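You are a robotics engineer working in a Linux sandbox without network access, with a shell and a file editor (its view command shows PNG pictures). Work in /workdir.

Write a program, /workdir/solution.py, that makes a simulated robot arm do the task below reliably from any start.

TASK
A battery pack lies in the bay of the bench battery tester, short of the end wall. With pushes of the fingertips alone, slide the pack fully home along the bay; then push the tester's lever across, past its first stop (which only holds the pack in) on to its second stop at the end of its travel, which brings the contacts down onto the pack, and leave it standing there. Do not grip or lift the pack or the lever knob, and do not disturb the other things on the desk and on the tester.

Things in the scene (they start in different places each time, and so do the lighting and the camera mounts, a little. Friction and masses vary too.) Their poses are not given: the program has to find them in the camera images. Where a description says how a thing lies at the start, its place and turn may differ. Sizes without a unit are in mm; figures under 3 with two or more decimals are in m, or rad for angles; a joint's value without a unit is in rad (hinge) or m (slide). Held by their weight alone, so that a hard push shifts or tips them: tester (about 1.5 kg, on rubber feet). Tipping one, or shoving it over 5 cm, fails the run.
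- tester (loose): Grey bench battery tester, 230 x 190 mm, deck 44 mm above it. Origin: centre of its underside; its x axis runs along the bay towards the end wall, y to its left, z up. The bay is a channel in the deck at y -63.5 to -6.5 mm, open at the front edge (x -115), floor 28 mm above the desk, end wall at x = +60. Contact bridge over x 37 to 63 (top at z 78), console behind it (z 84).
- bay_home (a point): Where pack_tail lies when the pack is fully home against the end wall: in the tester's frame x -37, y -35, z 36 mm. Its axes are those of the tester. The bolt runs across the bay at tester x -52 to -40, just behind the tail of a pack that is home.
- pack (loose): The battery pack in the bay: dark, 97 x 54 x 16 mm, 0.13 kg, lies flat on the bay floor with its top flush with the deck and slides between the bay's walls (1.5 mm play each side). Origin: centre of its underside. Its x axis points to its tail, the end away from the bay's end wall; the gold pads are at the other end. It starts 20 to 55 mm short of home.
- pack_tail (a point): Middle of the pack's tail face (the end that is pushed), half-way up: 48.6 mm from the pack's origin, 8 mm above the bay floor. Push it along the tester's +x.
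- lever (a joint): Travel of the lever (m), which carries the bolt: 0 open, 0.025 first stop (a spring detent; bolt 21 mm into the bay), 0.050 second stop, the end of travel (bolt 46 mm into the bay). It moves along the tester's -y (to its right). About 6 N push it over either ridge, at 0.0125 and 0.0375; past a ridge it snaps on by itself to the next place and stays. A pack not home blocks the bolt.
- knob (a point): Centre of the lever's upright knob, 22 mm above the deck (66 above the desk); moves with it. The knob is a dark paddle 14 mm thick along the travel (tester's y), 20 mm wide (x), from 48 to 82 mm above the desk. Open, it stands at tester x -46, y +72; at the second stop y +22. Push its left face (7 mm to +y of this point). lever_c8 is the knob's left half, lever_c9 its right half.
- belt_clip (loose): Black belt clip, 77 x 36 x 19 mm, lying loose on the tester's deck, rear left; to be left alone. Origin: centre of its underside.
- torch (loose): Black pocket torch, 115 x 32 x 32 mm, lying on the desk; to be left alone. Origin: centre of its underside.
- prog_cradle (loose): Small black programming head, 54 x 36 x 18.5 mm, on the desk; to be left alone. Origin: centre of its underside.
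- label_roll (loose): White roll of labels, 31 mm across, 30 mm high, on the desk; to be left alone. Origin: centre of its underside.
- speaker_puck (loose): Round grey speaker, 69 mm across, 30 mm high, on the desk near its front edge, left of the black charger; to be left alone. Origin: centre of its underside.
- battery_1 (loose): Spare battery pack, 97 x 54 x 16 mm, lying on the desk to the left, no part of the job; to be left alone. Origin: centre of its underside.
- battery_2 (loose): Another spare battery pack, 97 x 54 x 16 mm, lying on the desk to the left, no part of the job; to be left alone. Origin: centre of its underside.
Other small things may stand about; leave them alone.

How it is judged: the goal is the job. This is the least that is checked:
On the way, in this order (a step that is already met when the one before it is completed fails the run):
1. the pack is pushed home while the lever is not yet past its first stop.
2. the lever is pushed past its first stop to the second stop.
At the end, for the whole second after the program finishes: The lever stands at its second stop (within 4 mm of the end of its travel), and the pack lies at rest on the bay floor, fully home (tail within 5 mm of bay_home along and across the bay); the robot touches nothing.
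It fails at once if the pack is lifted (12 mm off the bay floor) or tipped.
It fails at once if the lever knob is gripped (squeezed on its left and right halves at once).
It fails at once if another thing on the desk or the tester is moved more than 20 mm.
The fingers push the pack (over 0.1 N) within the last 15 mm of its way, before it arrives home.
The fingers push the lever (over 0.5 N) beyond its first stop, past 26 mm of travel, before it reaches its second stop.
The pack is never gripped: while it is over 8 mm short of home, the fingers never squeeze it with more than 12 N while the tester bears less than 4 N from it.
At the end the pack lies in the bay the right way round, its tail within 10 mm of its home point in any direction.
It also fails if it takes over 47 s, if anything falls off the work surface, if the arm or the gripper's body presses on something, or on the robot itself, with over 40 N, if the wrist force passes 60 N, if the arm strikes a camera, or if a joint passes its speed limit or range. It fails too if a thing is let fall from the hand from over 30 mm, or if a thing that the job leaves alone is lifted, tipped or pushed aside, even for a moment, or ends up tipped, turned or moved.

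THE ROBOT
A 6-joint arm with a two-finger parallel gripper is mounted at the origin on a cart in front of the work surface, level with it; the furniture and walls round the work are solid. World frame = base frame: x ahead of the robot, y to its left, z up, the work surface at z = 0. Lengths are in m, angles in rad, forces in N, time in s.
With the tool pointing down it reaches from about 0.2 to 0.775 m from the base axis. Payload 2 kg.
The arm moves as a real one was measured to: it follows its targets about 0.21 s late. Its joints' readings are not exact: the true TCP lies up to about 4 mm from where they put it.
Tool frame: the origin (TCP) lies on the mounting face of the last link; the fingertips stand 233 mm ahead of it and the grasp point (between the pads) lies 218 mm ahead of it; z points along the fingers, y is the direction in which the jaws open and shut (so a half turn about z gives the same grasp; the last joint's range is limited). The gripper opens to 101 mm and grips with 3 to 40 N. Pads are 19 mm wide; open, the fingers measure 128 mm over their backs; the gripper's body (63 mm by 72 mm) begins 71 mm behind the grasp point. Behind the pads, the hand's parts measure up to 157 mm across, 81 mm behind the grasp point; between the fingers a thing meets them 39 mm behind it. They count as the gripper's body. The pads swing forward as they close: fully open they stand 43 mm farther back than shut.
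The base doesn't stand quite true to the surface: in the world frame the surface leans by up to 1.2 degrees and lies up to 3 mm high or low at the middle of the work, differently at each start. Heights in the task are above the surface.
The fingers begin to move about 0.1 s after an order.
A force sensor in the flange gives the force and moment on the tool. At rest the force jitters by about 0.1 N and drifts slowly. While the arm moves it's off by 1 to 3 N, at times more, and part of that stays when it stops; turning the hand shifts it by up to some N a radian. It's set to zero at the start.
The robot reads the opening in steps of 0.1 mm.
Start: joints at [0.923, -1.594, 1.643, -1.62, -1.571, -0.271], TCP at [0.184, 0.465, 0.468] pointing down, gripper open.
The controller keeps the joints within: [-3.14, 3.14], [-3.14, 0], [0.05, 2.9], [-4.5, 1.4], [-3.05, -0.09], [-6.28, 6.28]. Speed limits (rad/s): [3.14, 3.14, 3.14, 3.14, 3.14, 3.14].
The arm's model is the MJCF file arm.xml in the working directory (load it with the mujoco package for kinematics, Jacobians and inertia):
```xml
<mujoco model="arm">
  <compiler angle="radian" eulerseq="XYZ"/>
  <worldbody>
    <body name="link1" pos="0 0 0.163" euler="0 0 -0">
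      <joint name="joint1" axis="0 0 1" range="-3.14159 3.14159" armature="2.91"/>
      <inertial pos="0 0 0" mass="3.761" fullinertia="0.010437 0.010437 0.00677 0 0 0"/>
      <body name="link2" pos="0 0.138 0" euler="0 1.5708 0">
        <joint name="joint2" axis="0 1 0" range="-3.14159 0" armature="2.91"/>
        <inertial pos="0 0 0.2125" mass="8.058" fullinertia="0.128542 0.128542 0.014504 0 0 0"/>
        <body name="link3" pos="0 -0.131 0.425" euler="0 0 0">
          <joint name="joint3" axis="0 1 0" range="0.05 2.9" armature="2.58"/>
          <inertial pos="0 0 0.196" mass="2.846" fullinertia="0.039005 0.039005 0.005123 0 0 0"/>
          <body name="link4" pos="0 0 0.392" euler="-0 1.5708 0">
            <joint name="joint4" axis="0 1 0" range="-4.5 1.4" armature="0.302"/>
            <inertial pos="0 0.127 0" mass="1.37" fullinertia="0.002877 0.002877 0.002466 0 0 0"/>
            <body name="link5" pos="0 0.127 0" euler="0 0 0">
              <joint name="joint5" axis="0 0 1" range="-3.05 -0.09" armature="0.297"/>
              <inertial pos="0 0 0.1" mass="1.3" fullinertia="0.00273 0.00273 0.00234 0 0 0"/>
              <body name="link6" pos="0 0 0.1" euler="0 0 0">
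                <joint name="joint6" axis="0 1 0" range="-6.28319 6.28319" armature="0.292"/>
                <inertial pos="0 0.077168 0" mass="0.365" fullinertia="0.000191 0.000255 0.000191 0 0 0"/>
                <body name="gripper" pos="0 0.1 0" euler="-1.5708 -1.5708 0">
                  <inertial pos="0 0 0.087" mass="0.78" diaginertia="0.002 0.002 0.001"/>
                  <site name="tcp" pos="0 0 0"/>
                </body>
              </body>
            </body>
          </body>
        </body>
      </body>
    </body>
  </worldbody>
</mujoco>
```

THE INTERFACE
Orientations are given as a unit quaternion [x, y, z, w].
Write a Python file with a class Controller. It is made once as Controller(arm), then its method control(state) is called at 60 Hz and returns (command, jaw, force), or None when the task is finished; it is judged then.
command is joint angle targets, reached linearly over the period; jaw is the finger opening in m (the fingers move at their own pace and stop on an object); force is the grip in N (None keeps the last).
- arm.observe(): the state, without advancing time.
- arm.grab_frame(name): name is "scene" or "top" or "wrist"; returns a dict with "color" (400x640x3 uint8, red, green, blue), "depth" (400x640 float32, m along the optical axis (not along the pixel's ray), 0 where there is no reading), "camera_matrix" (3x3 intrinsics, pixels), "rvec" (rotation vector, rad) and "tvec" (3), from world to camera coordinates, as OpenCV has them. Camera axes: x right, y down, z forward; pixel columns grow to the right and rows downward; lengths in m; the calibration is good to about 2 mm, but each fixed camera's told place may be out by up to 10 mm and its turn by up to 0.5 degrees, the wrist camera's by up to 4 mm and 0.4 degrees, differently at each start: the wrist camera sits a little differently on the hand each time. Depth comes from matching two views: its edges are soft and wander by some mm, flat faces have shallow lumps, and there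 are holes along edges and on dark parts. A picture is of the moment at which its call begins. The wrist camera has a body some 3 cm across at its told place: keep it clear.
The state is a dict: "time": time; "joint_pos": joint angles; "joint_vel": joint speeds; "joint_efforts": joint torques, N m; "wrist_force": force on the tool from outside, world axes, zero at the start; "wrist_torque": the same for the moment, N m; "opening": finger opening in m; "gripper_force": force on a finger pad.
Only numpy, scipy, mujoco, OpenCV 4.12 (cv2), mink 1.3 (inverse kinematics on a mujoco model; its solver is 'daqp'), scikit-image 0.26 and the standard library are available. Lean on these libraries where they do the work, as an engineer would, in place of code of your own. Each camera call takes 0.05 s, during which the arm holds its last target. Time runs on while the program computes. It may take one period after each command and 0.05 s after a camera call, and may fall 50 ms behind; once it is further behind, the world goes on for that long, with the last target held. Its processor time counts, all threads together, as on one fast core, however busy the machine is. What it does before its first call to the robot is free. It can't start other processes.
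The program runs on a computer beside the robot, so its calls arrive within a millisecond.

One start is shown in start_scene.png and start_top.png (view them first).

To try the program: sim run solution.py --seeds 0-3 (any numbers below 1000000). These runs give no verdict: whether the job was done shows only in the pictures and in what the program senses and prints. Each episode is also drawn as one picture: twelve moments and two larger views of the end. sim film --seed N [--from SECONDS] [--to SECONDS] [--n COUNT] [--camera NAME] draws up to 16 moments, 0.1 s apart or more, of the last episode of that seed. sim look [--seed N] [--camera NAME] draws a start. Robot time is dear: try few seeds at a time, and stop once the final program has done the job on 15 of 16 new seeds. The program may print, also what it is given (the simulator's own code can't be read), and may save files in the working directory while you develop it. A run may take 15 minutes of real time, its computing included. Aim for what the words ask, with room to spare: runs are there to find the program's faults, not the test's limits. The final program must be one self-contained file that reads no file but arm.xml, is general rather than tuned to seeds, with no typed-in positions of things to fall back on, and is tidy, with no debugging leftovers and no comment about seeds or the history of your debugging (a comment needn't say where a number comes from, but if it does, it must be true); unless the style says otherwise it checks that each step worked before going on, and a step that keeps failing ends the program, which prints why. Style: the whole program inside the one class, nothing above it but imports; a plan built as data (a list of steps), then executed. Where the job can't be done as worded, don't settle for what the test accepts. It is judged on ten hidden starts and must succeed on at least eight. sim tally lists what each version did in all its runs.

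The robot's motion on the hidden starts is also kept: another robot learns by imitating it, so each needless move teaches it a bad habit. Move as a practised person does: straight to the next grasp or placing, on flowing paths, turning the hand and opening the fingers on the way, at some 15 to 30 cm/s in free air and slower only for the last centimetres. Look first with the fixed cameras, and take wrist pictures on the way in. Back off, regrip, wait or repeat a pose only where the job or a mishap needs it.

View /workdir/start_scene.png

View /workdir/start_top.png

```bash
cd /workdir; ls -la; sim --help; sim run --help; sim look --help; sim film --help; nproc; python -V
```

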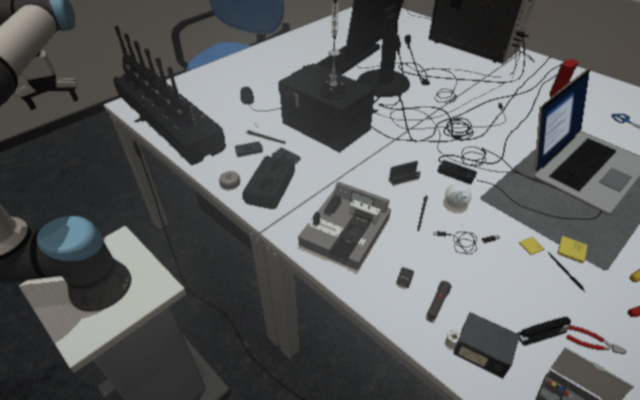

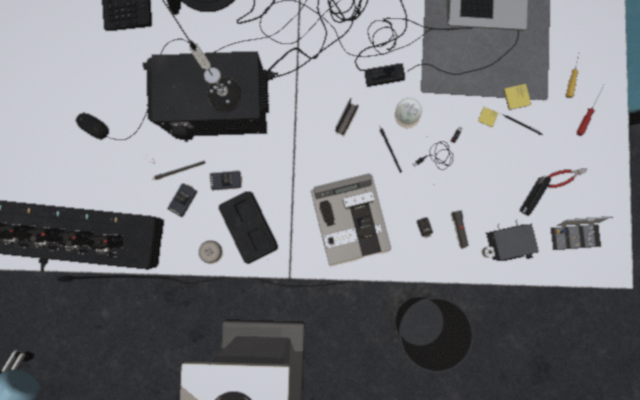

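```text
total 668
drwxr-xr-x  3 agent agent   4096 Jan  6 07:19 .
drwxr-xr-x 23 root  root    4096 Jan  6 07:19 ..
-rw-r--r--  1 agent agent   1904 Jan  1  1970 arm.xml
drwxr-xr-x  2 agent agent   4096 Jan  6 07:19 pics
-rw-r--r--  1 agent agent 343507 Jan  1  1970 start_scene.png
-rw-r--r--  1 agent agent 322267 Jan  1  1970 start_top.png
usage: sim [-h] {run,look,film,tally} ...

positional arguments:
  {run,look,film,tally}

options:
  -h, --help            show this help message and exit
usage: sim run [-h] [--seeds SEEDS] [--film] program

positional arguments:
  program

options:
  -h, --help     show this help message and exit
  --seeds SEEDS
  --film
usage: sim look [-h] [--seed SEED] [--camera CAMERA]

options:
  -h, --help       show this help message and exit
  --seed SEED
  --camera CAMERA
usage: sim film [-h] [--seed SEED] [--from START] [--to STOP] [--n N]
                [--camera CAMERA]

options:
  -h, --help       show this help message and exit
  --seed SEED
  --from START
  --to STOP
  --n N
  --camera CAMERA
4
Python 3.13.15
```

```bash
cd /workdir; mkdir -p data; cat > probe.py <<'E'
import numpy as np, pickle, os, time
class Controller:
    def __init__(s, arm): s.arm=arm
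    def control(s, st):
        d={n:s.arm.grab_frame(n) for n in ("top","scene","wrist")}
        d['state']=st
        k=len([f for f in os.listdir('data') if f.startswith('s')])
        pickle.dump(d,open(f'data/s{time.time():.3f}.pkl','wb'))
        print(st)
        return None
E
sim run probe.py --seeds 0-5; ls data pics; sim look --seed 0 --camera wrist
```

```text
seed 0: ran (1.45 s)
  peaks (forces smoothed over 0.04 s; joint_speed as a share of its limit): {'wrist_N': 0.02, 'joint_speed': 0.0}
  printed:
    {'time': 0.0, 'joint_pos': array([ 0.922692, -1.5939  ,  1.643424, -1.6203  , -1.5708  , -0.271332]), 'joint_vel': array([ 0.00090304, -0.00035216, -0.00070568, -0.00165168, -0.00048626,
           -0.00011466]), 'joint_efforts': array([-7.85408615e-03, -2.15594663e+01, -2.24894316e+01, -2.39653778e+00,
           -9.89782757e-03,  6.04723211e-03]), 'wrist_force': array([0., 0., 0.]), 'wrist_torque': array([-4.80906357e-05, -6.76650608e-04,  4.09312990e-04]), 'gripper_force': 0.0, 'opening': 0.10079999999999999}
seed 1: ran (1.45 s)
  peaks (forces smoothed over 0.04 s; joint_speed as a share of its limit): {'wrist_N': 0.02, 'joint_speed': 0.0}
  printed:
    {'time': 0.0, 'joint_pos': array([ 0.922704, -1.593888,  1.6434  , -1.620312, -1.5708  , -0.271296]), 'joint_vel': array([-0.00041284,  0.00035877, -0.00166364,  0.00047893,  0.00114254,
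            0.00125772]), 'joint_efforts': array([-4.37211789e-01, -2.07576972e+01, -2.25322767e+01, -2.42778535e+00,
           -2.58361149e-03,  1.41372580e-02]), 'wrist_force': array([0., 0., 0.]), 'wrist_torque': array([0.00784277, 0.00522821, 0.00295524]), 'gripper_force': 0.0, 'opening': 0.10079999999999999}
seed 2: ran (1.45 s)
  peaks (forces smoothed over 0.04 s; joint_speed as a share of its limit): {'wrist_N': 0.02, 'joint_speed': 0.0}
  printed:
    {'time': 0.0, 'joint_pos': array([ 0.922716, -1.593888,  1.643412, -1.6203  , -1.570812, -0.271284]), 'joint_vel': array([-0.00026909, -0.00052927,  0.00232744, -0.00018209,  0.00201648,
           -0.00125701]), 'joint_efforts': array([ 9.48078059e-02, -2.17823191e+01, -2.24772910e+01, -2.38889724e+00,
           -6.10438664e-03, -1.09244274e-02]), 'wrist_force': array([0., 0., 0.]), 'wrist_torque': array([-0.0001204 ,  0.00113938,  0.0008592 ]), 'gripper_force': 0.0, 'opening': 0.10079999999999999}
seed 3: ran (1.45 s)
  peaks (forces smoothed over 0.04 s; joint_speed as a share of its limit): {'wrist_N': 0.02, 'joint_speed': 0.0}
  printed:
    {'time': 0.0, 'joint_pos': array([ 0.922704, -1.5939  ,  1.6434  , -1.6203  , -1.570776, -0.271296]), 'joint_vel': array([-0.0009295 ,  0.00056659, -0.00098692,  0.00208059, -0.00106693,
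           -0.00025033]), 'joint_efforts': array([ 5.18467625e-01, -2.19466837e+01, -2.24691604e+01, -2.36565275e+00,
            3.19205973e-02, -2.14739831e-03]), 'wrist_force': array([0., 0., 0.]), 'wrist_torque': array([-0.00617417,  0.00096705,  0.00470673]), 'gripper_force': 0.0, 'opening': 0.10079999999999999}
seed 4: ran (1.45 s)
  peaks (forces smoothed over 0.04 s; joint_speed as a share of its limit): {'wrist_N': 0.03, 'joint_speed': 0.0}
  printed:
    {'time': 0.0, 'joint_pos': array([ 0.922704, -1.593888,  1.643412, -1.620288, -1.570788, -0.271296]), 'joint_vel': array([-0.00025825,  0.00037007, -0.00038446, -0.0002341 , -0.00055296,
            0.00035195]), 'joint_efforts': array([-3.14181657e-01, -2.08256583e+01, -2.25420968e+01, -2.42270500e+00,
           -2.24061624e-02, -8.27174509e-03]), 'wrist_force': array([0., 0., 0.]), 'wrist_torque': array([ 0.00109525, -0.00204848,  0.00958589]), 'gripper_force': 0.0, 'opening': 0.10079999999999999}
seed 5: ran (1.45 s)
  peaks (forces smoothed over 0.04 s; joint_speed as a share of its limit): {'wrist_N': 0.03, 'joint_speed': 0.0}
  printed:
    {'time': 0.0, 'joint_pos': array([ 0.922704, -1.593912,  1.6434  , -1.620324, -1.570788, -0.27132 ]), 'joint_vel': array([ 2.09543963e-04,  1.63190295e-03, -6.69675998e-04, -1.38011401e-03,
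            6.81420967e-04, -1.64349856e-05]), 'joint_efforts': array([-9.51099782e-03, -2.18333474e+01, -2.24944110e+01, -2.37536955e+00,
           -3.24353822e-02,  7.08164777e-03]), 'wrist_force': array([0., 0., 0.]), 'wrist_torque': array([-0.00922538, -0.00324467, -0.00078705]), 'gripper_force': 0.0, 'opening': 0.10079999999999999}
6 run
data:
s1799219976.965.pkl
s1799219976.995.pkl
s1799219977.005.pkl
s1799219977.066.pkl
s1799219981.375.pkl
s1799219981.458.pkl

pics:
picture: /workdir/pics/look_1.png
```

```bash
cd /workdir; cat > v.py <<'E'
import pickle,glob,numpy as np,cv2,mujoco
np.set_printoptions(precision=4,suppress=True)
m=mujoco.MjModel.from_xml_path('arm.xml');dd=mujoco.MjData(m)
def cloud(f):
    K=f['camera_matrix'];R=cv2.Rodrigues(np.array(f['rvec']))[0];t=np.array(f['tvec']).ravel()
    v,u=np.mgrid[:400,:640];z=f['depth']
    P=np.stack([(u-K[0,2])/K[0,0]*z,(v-K[1,2])/K[1,1]*z,z],-1)
    return (P-t)@R
if __name__=='__main__':
  rows=[]
  for i,p in enumerate(sorted(glob.glob('data/s*.pkl'))):
    d=pickle.load(open(p,'rb'))
    dd.qpos[:]=d['state']['joint_pos'];mujoco.mj_kinematics(m,dd);Rt=dd.site_xmat[0].reshape(3,3);pt=dd.site_xpos[0]
    for n in ('top','scene','wrist'):
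        f=d[n];R=cv2.Rodrigues(np.array(f['rvec']))[0];c=-R.T@np.ravel(f['tvec'])
        if i<2: print(n,f['camera_matrix'].ravel(),c,R)
        if n=='wrist':print(Rt.T@(c-pt),Rt.T@R.T)
    r=[]
    for n,(x,y) in (('top',(270,140)),('scene',(265,150))):
        f=d[n];P=cloud(f)
        h=cv2.applyColorMap(np.clip((P[...,2]+.02)/.12*255,0,255).astype(np.uint8),cv2.COLORMAP_JET);h[f['depth']==0]=0
        for im in (f['color'][...,::-1],h): r.append(cv2.resize(im[y:y+150,x:x+160],None,fx=3,fy=3,interpolation=cv2.INTER_CUBIC))
    rows.append(np.hstack(r))
  print(Rt,pt)
  cv2.imwrite('a.png',np.vstack(rows[:3]));cv2.imwrite('b.png',np.vstack(rows[3:]))
E
python v.py
```

View /workdir/a.png

View /workdir/b.png

View /workdir/pics/look_1.png

```text
top [457.9749   0.     323.8949   0.     457.9749 204.7268   0.       0.
   1.    ] [ 0.5241 -0.2324  1.3849] [[-0.0002 -1.     -0.0098]
 [-0.9971  0.0009 -0.0761]
 [ 0.0761  0.0097 -0.9971]]
scene [429.8061   0.     326.7135   0.     429.8061 197.9778   0.       0.
   1.    ] [-0.0571 -0.9072  0.9394] [[ 0.6848 -0.7278 -0.0365]
 [-0.5164 -0.4493 -0.729 ]
 [ 0.5142  0.5181 -0.6835]]
wrist [406.9394   0.     318.0798   0.     406.9394 191.9484   0.       0.
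   1.    ] [0.2201 0.5569 0.4084] [[ 0.9297 -0.3683 -0.0004]
 [-0.3328 -0.8405  0.4275]
 [-0.1578 -0.3974 -0.904 ]]
[ 0.0988 -0.0002  0.0601] [[-0.0004 -0.904  -0.4275]
 [ 1.     -0.0002 -0.0005]
 [ 0.0004 -0.4275  0.904 ]]
top [457.9749   0.     323.8949   0.     457.9749 204.7268   0.       0.
   1.    ] [ 0.5032 -0.2551  1.4067] [[-0.03   -0.9993 -0.0201]
 [-0.9964  0.0315 -0.0787]
 [ 0.0792  0.0176 -0.9967]]
scene [429.8061   0.     326.7135   0.     429.8061 197.9778   0.       0.
   1.    ] [-0.0667 -0.9068  0.9364] [[ 0.6983 -0.7158 -0.0078]
 [-0.4907 -0.4706 -0.7333]
 [ 0.5212  0.5159 -0.6798]]
wrist [406.9394   0.     318.0798   0.     406.9394 191.9484   0.       0.
   1.    ] [0.2201 0.5569 0.4084] [[ 0.9297 -0.3683 -0.0004]
 [-0.3328 -0.8405  0.4275]
 [-0.1578 -0.3974 -0.904 ]]
[ 0.0988 -0.0002  0.0601] [[-0.0004 -0.904  -0.4275]
 [ 1.     -0.0002 -0.0005]
 [ 0.0004 -0.4275  0.904 ]]
[ 0.0988 -0.0002  0.0601] [[-0.0004 -0.904  -0.4275]
 [ 1.     -0.0002 -0.0005]
 [ 0.0004 -0.4275  0.904 ]]
[ 0.0988 -0.0002  0.0601] [[-0.0004 -0.904  -0.4275]
 [ 1.     -0.0002 -0.0005]
 [ 0.0004 -0.4275  0.904 ]]
[ 0.0988 -0.0002  0.0601] [[-0.0004 -0.904  -0.4276]
 [ 1.     -0.0002 -0.0005]
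 [ 0.0004 -0.4276  0.904 ]]
[ 0.0988 -0.0002  0.0601] [[-0.0004 -0.904  -0.4275]
 [ 1.     -0.0002 -0.0005]
 [ 0.0004 -0.4275  0.904 ]]
[[ 0.3679  0.9298 -0.    ]
 [ 0.9298 -0.3679 -0.    ]
 [-0.     -0.     -1.    ]] [0.184  0.4649 0.4685]
```

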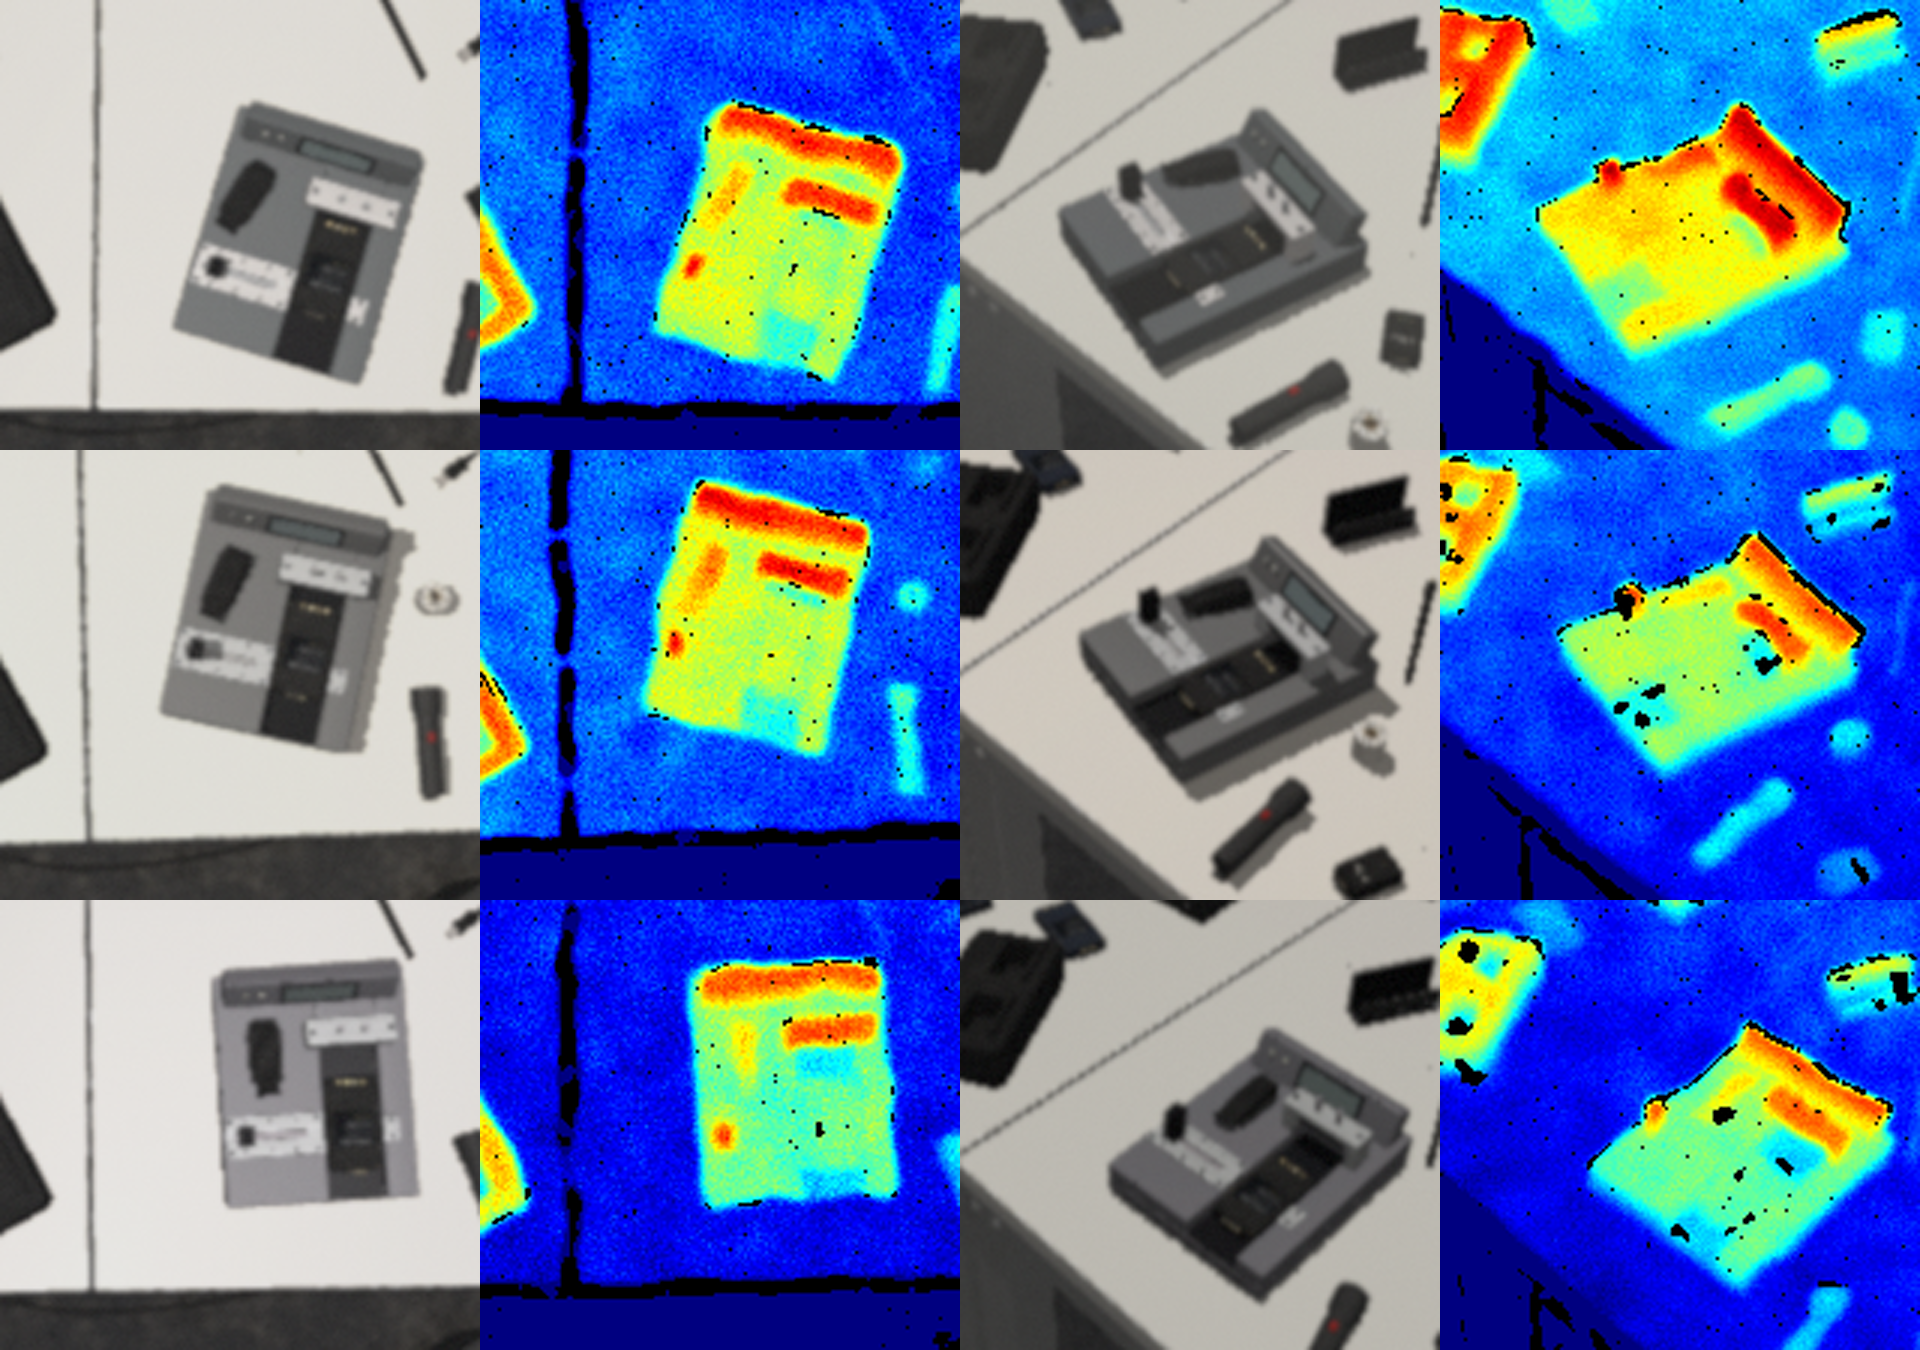

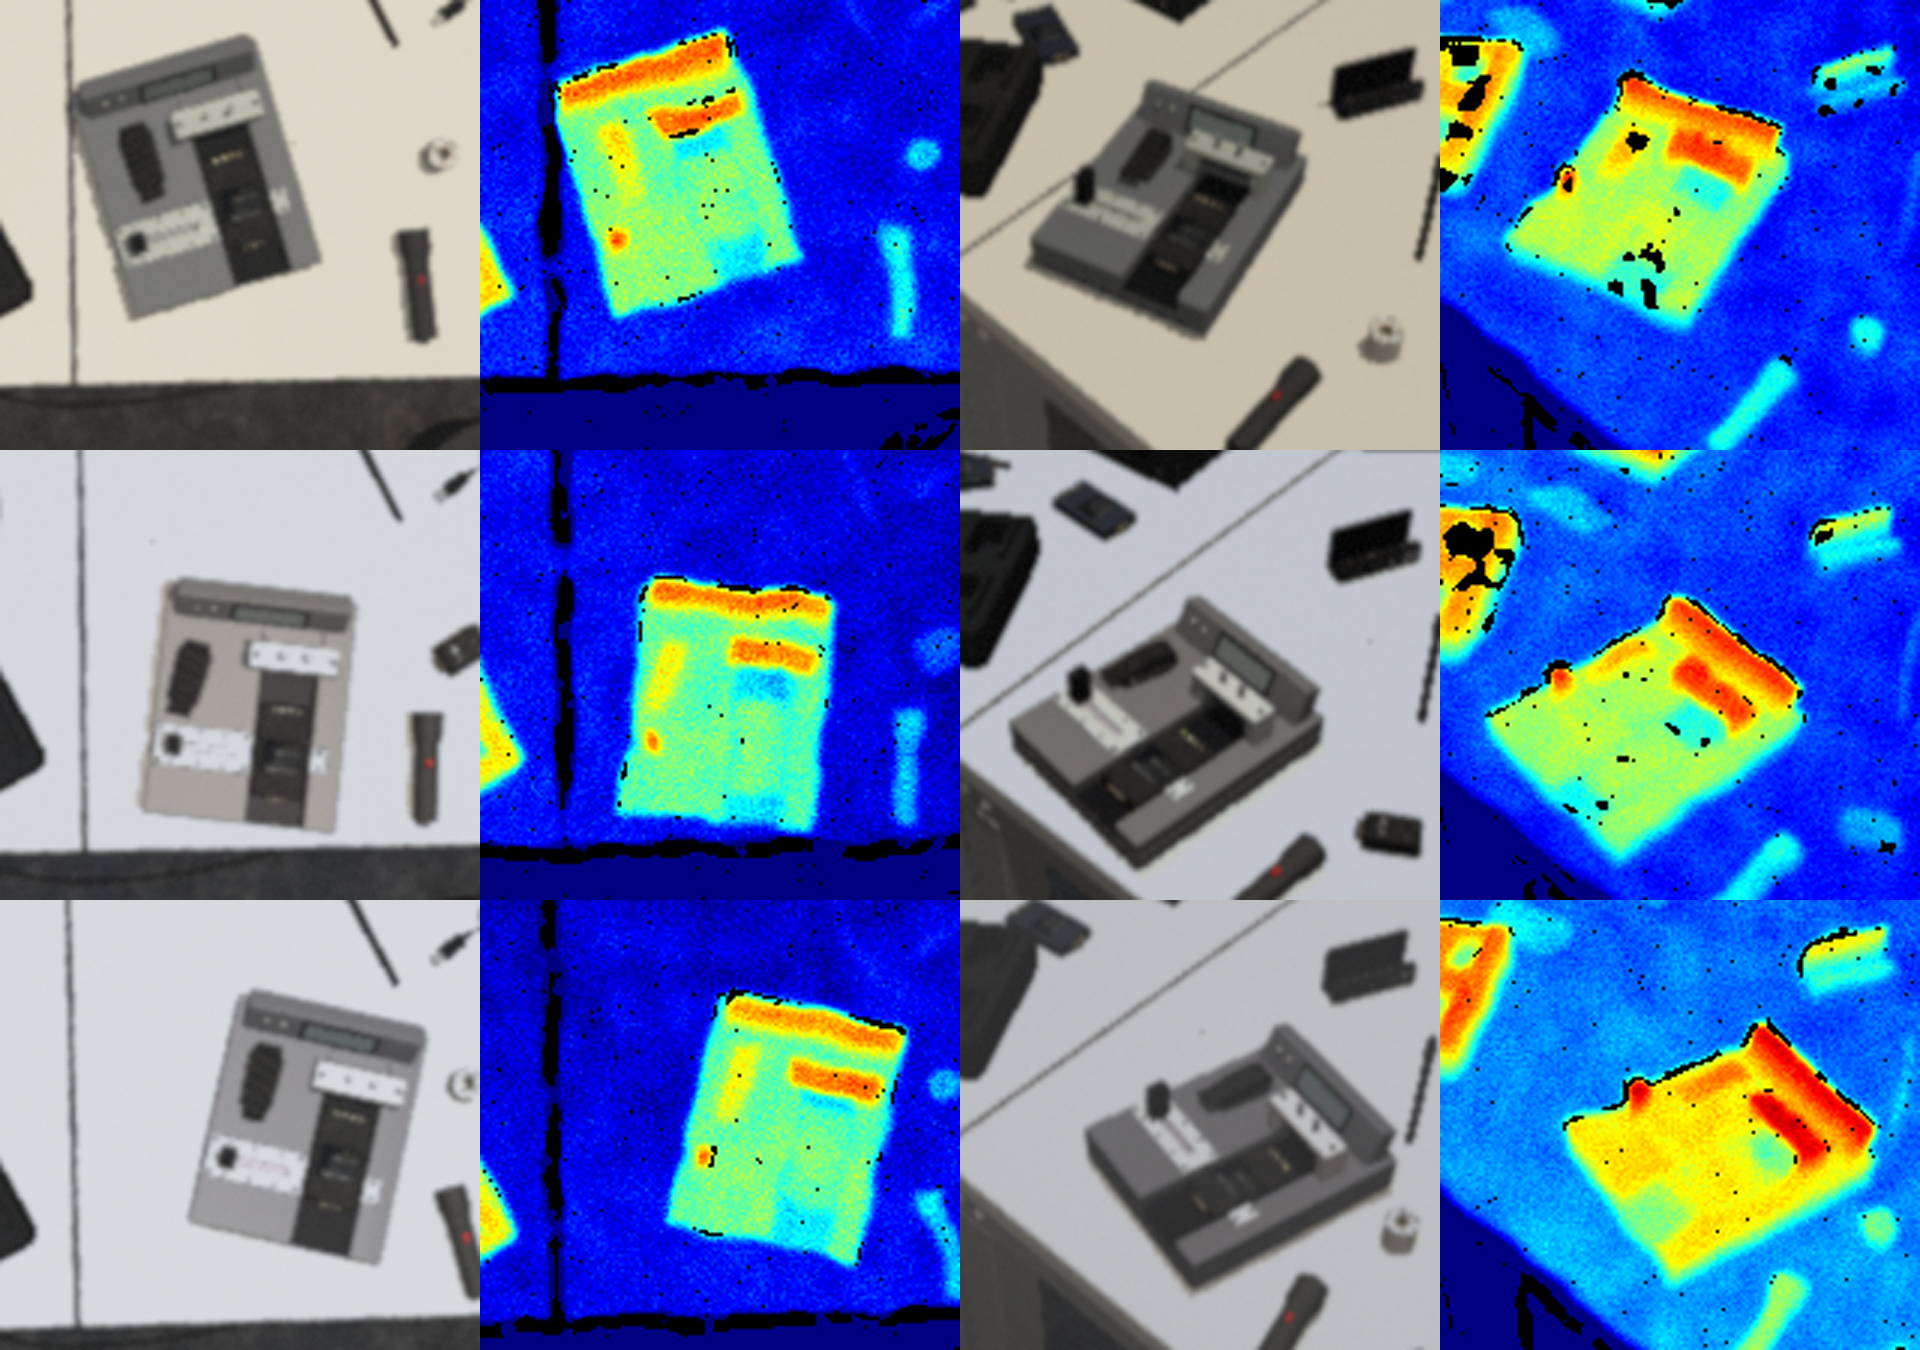

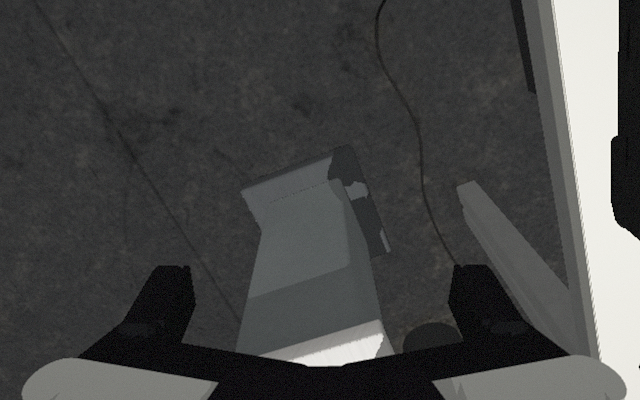

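```bash
cd /workdir; cat > probe.py <<'E'
import numpy as np, pickle, os, time, cv2, mujoco
from scipy.spatial.transform import Rotation as Rot
def cloud(f,s=1):
    K=f['camera_matrix'];R=cv2.Rodrigues(np.array(f['rvec']))[0];t=np.array(f['tvec']).ravel()
    v,u=np.mgrid[:400:s,:640:s];z=f['depth'][::s,::s]
    P=np.stack([(u-K[0,2])/K[0,0]*z,(v-K[1,2])/K[1,1]*z,z],-1)
    return ((P-t)@R)[z>0]
def hmodel(x,y):
    h=np.where((abs(x)<.115)&(abs(y)<.095),.044,0)
    h[(x>-.115)&(x<-.075)&(abs(y+.035)<.0285)]=.028
    h[(x>.037)&(x<.063)&(abs(y+.035)<.045)]=.078
    h[(x>.085)&(x<.115)&(abs(y)<.09)]=.084
    return h
def coarse(f):
    P=cloud(f);P=P[(P[:,0]>.15)&(P[:,0]<.95)&(abs(P[:,1])<.8)]
    Q=P[abs(P[:,2])<.04][::10];c=np.array([0,0,np.median(Q[:,2])])
    for tol in (.02,.01,.005,.004):
        A=np.c_[Q[:,:2],np.ones(len(Q))];k=abs(A@c-Q[:,2])<tol;c=np.linalg.lstsq(A[k],Q[k,2],rcond=None)[0]
    h=np.clip(P[:,2]-P[:,:2]@c[:2]-c[2],0,.12);g=.005
    i=((P[:,0]-.15)/g).astype(int)*320+((P[:,1]+.8)/g).astype(int)
    H=(np.bincount(i,h,160*320)/np.maximum(np.bincount(i,None,160*320),1)).reshape(160,320).astype('f4')
    X,Y=np.mgrid[-32:33,-32:33]*g;res=[]
    for a in np.radians(np.arange(0,360,5)):
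        x=X*np.cos(a)+Y*np.sin(a);y=-X*np.sin(a)+Y*np.cos(a)
        T=hmodel(x,y).astype('f4');M=((abs(x)<.13)&(abs(y)<.11)).astype('f4')
        r=cv2.matchTemplate(H,T,cv2.TM_SQDIFF,mask=M);v,_,l,_=cv2.minMaxLoc(r)
        res.append((np.sqrt(v/M.sum()),.15+(l[1]+32.5)*g,-.8+(l[0]+32.5)*g,(a+np.pi)%(2*np.pi)-np.pi))
    res.sort();_,x,y,a=res[0]
    return np.array([x,y,c@[x,y,1]]),a,c,res
class Controller:
    def __init__(s, arm):
        s.arm=arm;s.m=mujoco.MjModel.from_xml_path('arm.xml');s.d=mujoco.MjData(s.m);s.g=s.run();s.log=[];s.fr=[]
    def fk(s,q):
        s.d.qpos[:]=q;mujoco.mj_kinematics(s.m,s.d);mujoco.mj_comPos(s.m,s.d);return s.d.site_xpos[0].copy(),s.d.site_xmat[0].reshape(3,3).copy()
    def ik(s,p,R,q):
        q=q.copy();J=np.zeros((6,6))
        for _ in range(50):
            a,b=s.fk(q);e=np.r_[p-.233*R[:,2]-a,Rot.from_matrix(R@b.T).as_rotvec()]
            mujoco.mj_jacSite(s.m,s.d,J[:3],J[3:],0);dq=np.linalg.solve(J,e);q+=dq*min(1,.3/max(abs(dq).max(),1e-9))
        return q
    def control(s,st):
        s.st=st;r=next(s.g,None)
        if r: s.log.append((st,r[0]))
        else: pickle.dump((s.log,s.fr,s.T),open(f'data/w{time.time():.3f}.pkl','wb'))
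        return r
    def snap(s,n='wrist'): 
        st=s.arm.observe();s.fr.append((n,st,s.arm.grab_frame(n)))
    def run(s):
        f=s.arm.grab_frame('top');o,a,c,res=coarse(f);print(o,a,c,res[0]);s.T=(o,a,c,f)
        Rz=Rot.from_euler('z',a).as_matrix();R=Rz@np.diag([1,-1,-1]);q=s.st['joint_pos']
        for p,T in (([-.12,-.01,.20],3),([-.11,-.035,.13],.8),([-.11,-.035,.08],.8),([-.046,.1,.12],1.2)):
            q1=s.ik(o+Rz@p,R,q);n=int(T*60)
            for k in range(1,n+1):
                u=k/n;u=u**3*(10-15*u+6*u*u);yield q+(q1-q)*u,0.,10
                if T==3 and k in (110,135): s.snap()
            q=q1
            for k in range(24): yield q,0.,10
            s.snap();s.snap('scene')
if __name__=='__main__':
    import glob
    for p in sorted(glob.glob('data/s*.pkl')):
        t=time.time();o,a,c,res=coarse(pickle.load(open(p,'rb'))['top']);print(o,a,c,res[0][0],[r for r in res if abs(r[3]-a)>.5][0],time.time()-t)
E
python probe.py && sim run probe.py --seeds 0-2 --film; ls pics
```

```text
[ 0.5825     -0.3525      0.00348366] -0.26179938779914913 [-0.00144406  0.01143577  0.00835594] 0.011906767 (np.float32(0.021545742), 0.5825, -0.35250000000000004, np.float64(2.879793265790644)) 0.2554004192352295
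[ 0.6375     -0.3425      0.00462452] -0.26179938779914913 [0.00689048 0.01680896 0.0059889 ] 0.012607628 (np.float32(0.022384958), 0.6425, -0.34750000000000003, np.float64(2.879793265790644)) 0.26407432556152344
[ 0.6125     -0.3875     -0.00530176] 0.08726646259971638 [ 0.01663929 -0.00099363 -0.01587836] 0.013836375 (np.float32(0.022775568), 0.6225, -0.38250000000000006, np.float64(-3.0543261909900767)) 0.2542686462402344
[ 0.6075     -0.2625     -0.00502846] 0.2617993877991496 [-0.0187176   0.00491585  0.00763289] 0.013103789 (np.float32(0.021902354), 0.6125, -0.26250000000000007, np.float64(-2.879793265790644)) 0.255631685256958
[ 0.5525     -0.3225     -0.00764584] -0.08726646259971638 [-0.00319184  0.01770141 -0.00017364] 0.013042918 (np.float32(0.021775333), 0.5575, -0.3225, np.float64(2.9670597283903604)) 0.25249147415161133
[ 0.5925     -0.3825     -0.00773543] -0.26179938779914913 [-0.01562434 -0.00275051  0.00046992] 0.012497953 (np.float32(0.021534465), 0.5925, -0.38250000000000006, np.float64(2.879793265790644)) 0.24801325798034668
seed 0: ran (9.45 s, 0.2 s of it while the program computed)
  peaks (forces smoothed over 0.04 s; joint_speed as a share of its limit): {'wrist_N': 2.09, 'joint_speed': 0.35}
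  printed:
    [ 0.5825     -0.3525      0.00348366] -0.26179938779914913 [-0.00144406  0.01143577  0.00835594] (np.float32(0.011906767), 0.5825, -0.35250000000000004, np.float64(-0.26179938779914913))
seed 1: ran (9.45 s, 0.2 s of it while the program computed)
  peaks (forces smoothed over 0.04 s; joint_speed as a share of its limit): {'wrist_N': 2.03, 'joint_speed': 0.34}
  printed:
    [ 0.6075     -0.2625     -0.00502846] 0.2617993877991496 [-0.0187176   0.00491585  0.00763289] (np.float32(0.013103789), 0.6075, -0.26250000000000007, np.float64(0.2617993877991496))
seed 2: ran (9.45 s, 0.2 s of it while the program computed)
  peaks (forces smoothed over 0.04 s; joint_speed as a share of its limit): {'wrist_N': 2.09, 'joint_speed': 0.33}
  printed:
    [ 0.6375     -0.3425      0.00462452] -0.26179938779914913 [0.00689048 0.01680896 0.0059889 ] (np.float32(0.012607628), 0.6375, -0.3425, np.float64(-0.26179938779914913))
seed 0 drawn, picture: /workdir/pics/film_9_0.png
seed 1 drawn, picture: /workdir/pics/film_9_1.png
seed 2 drawn, picture: /workdir/pics/film_9_2.png
3 run
film_9_0.png
film_9_1.png
film_9_2.png
look_1.png
```

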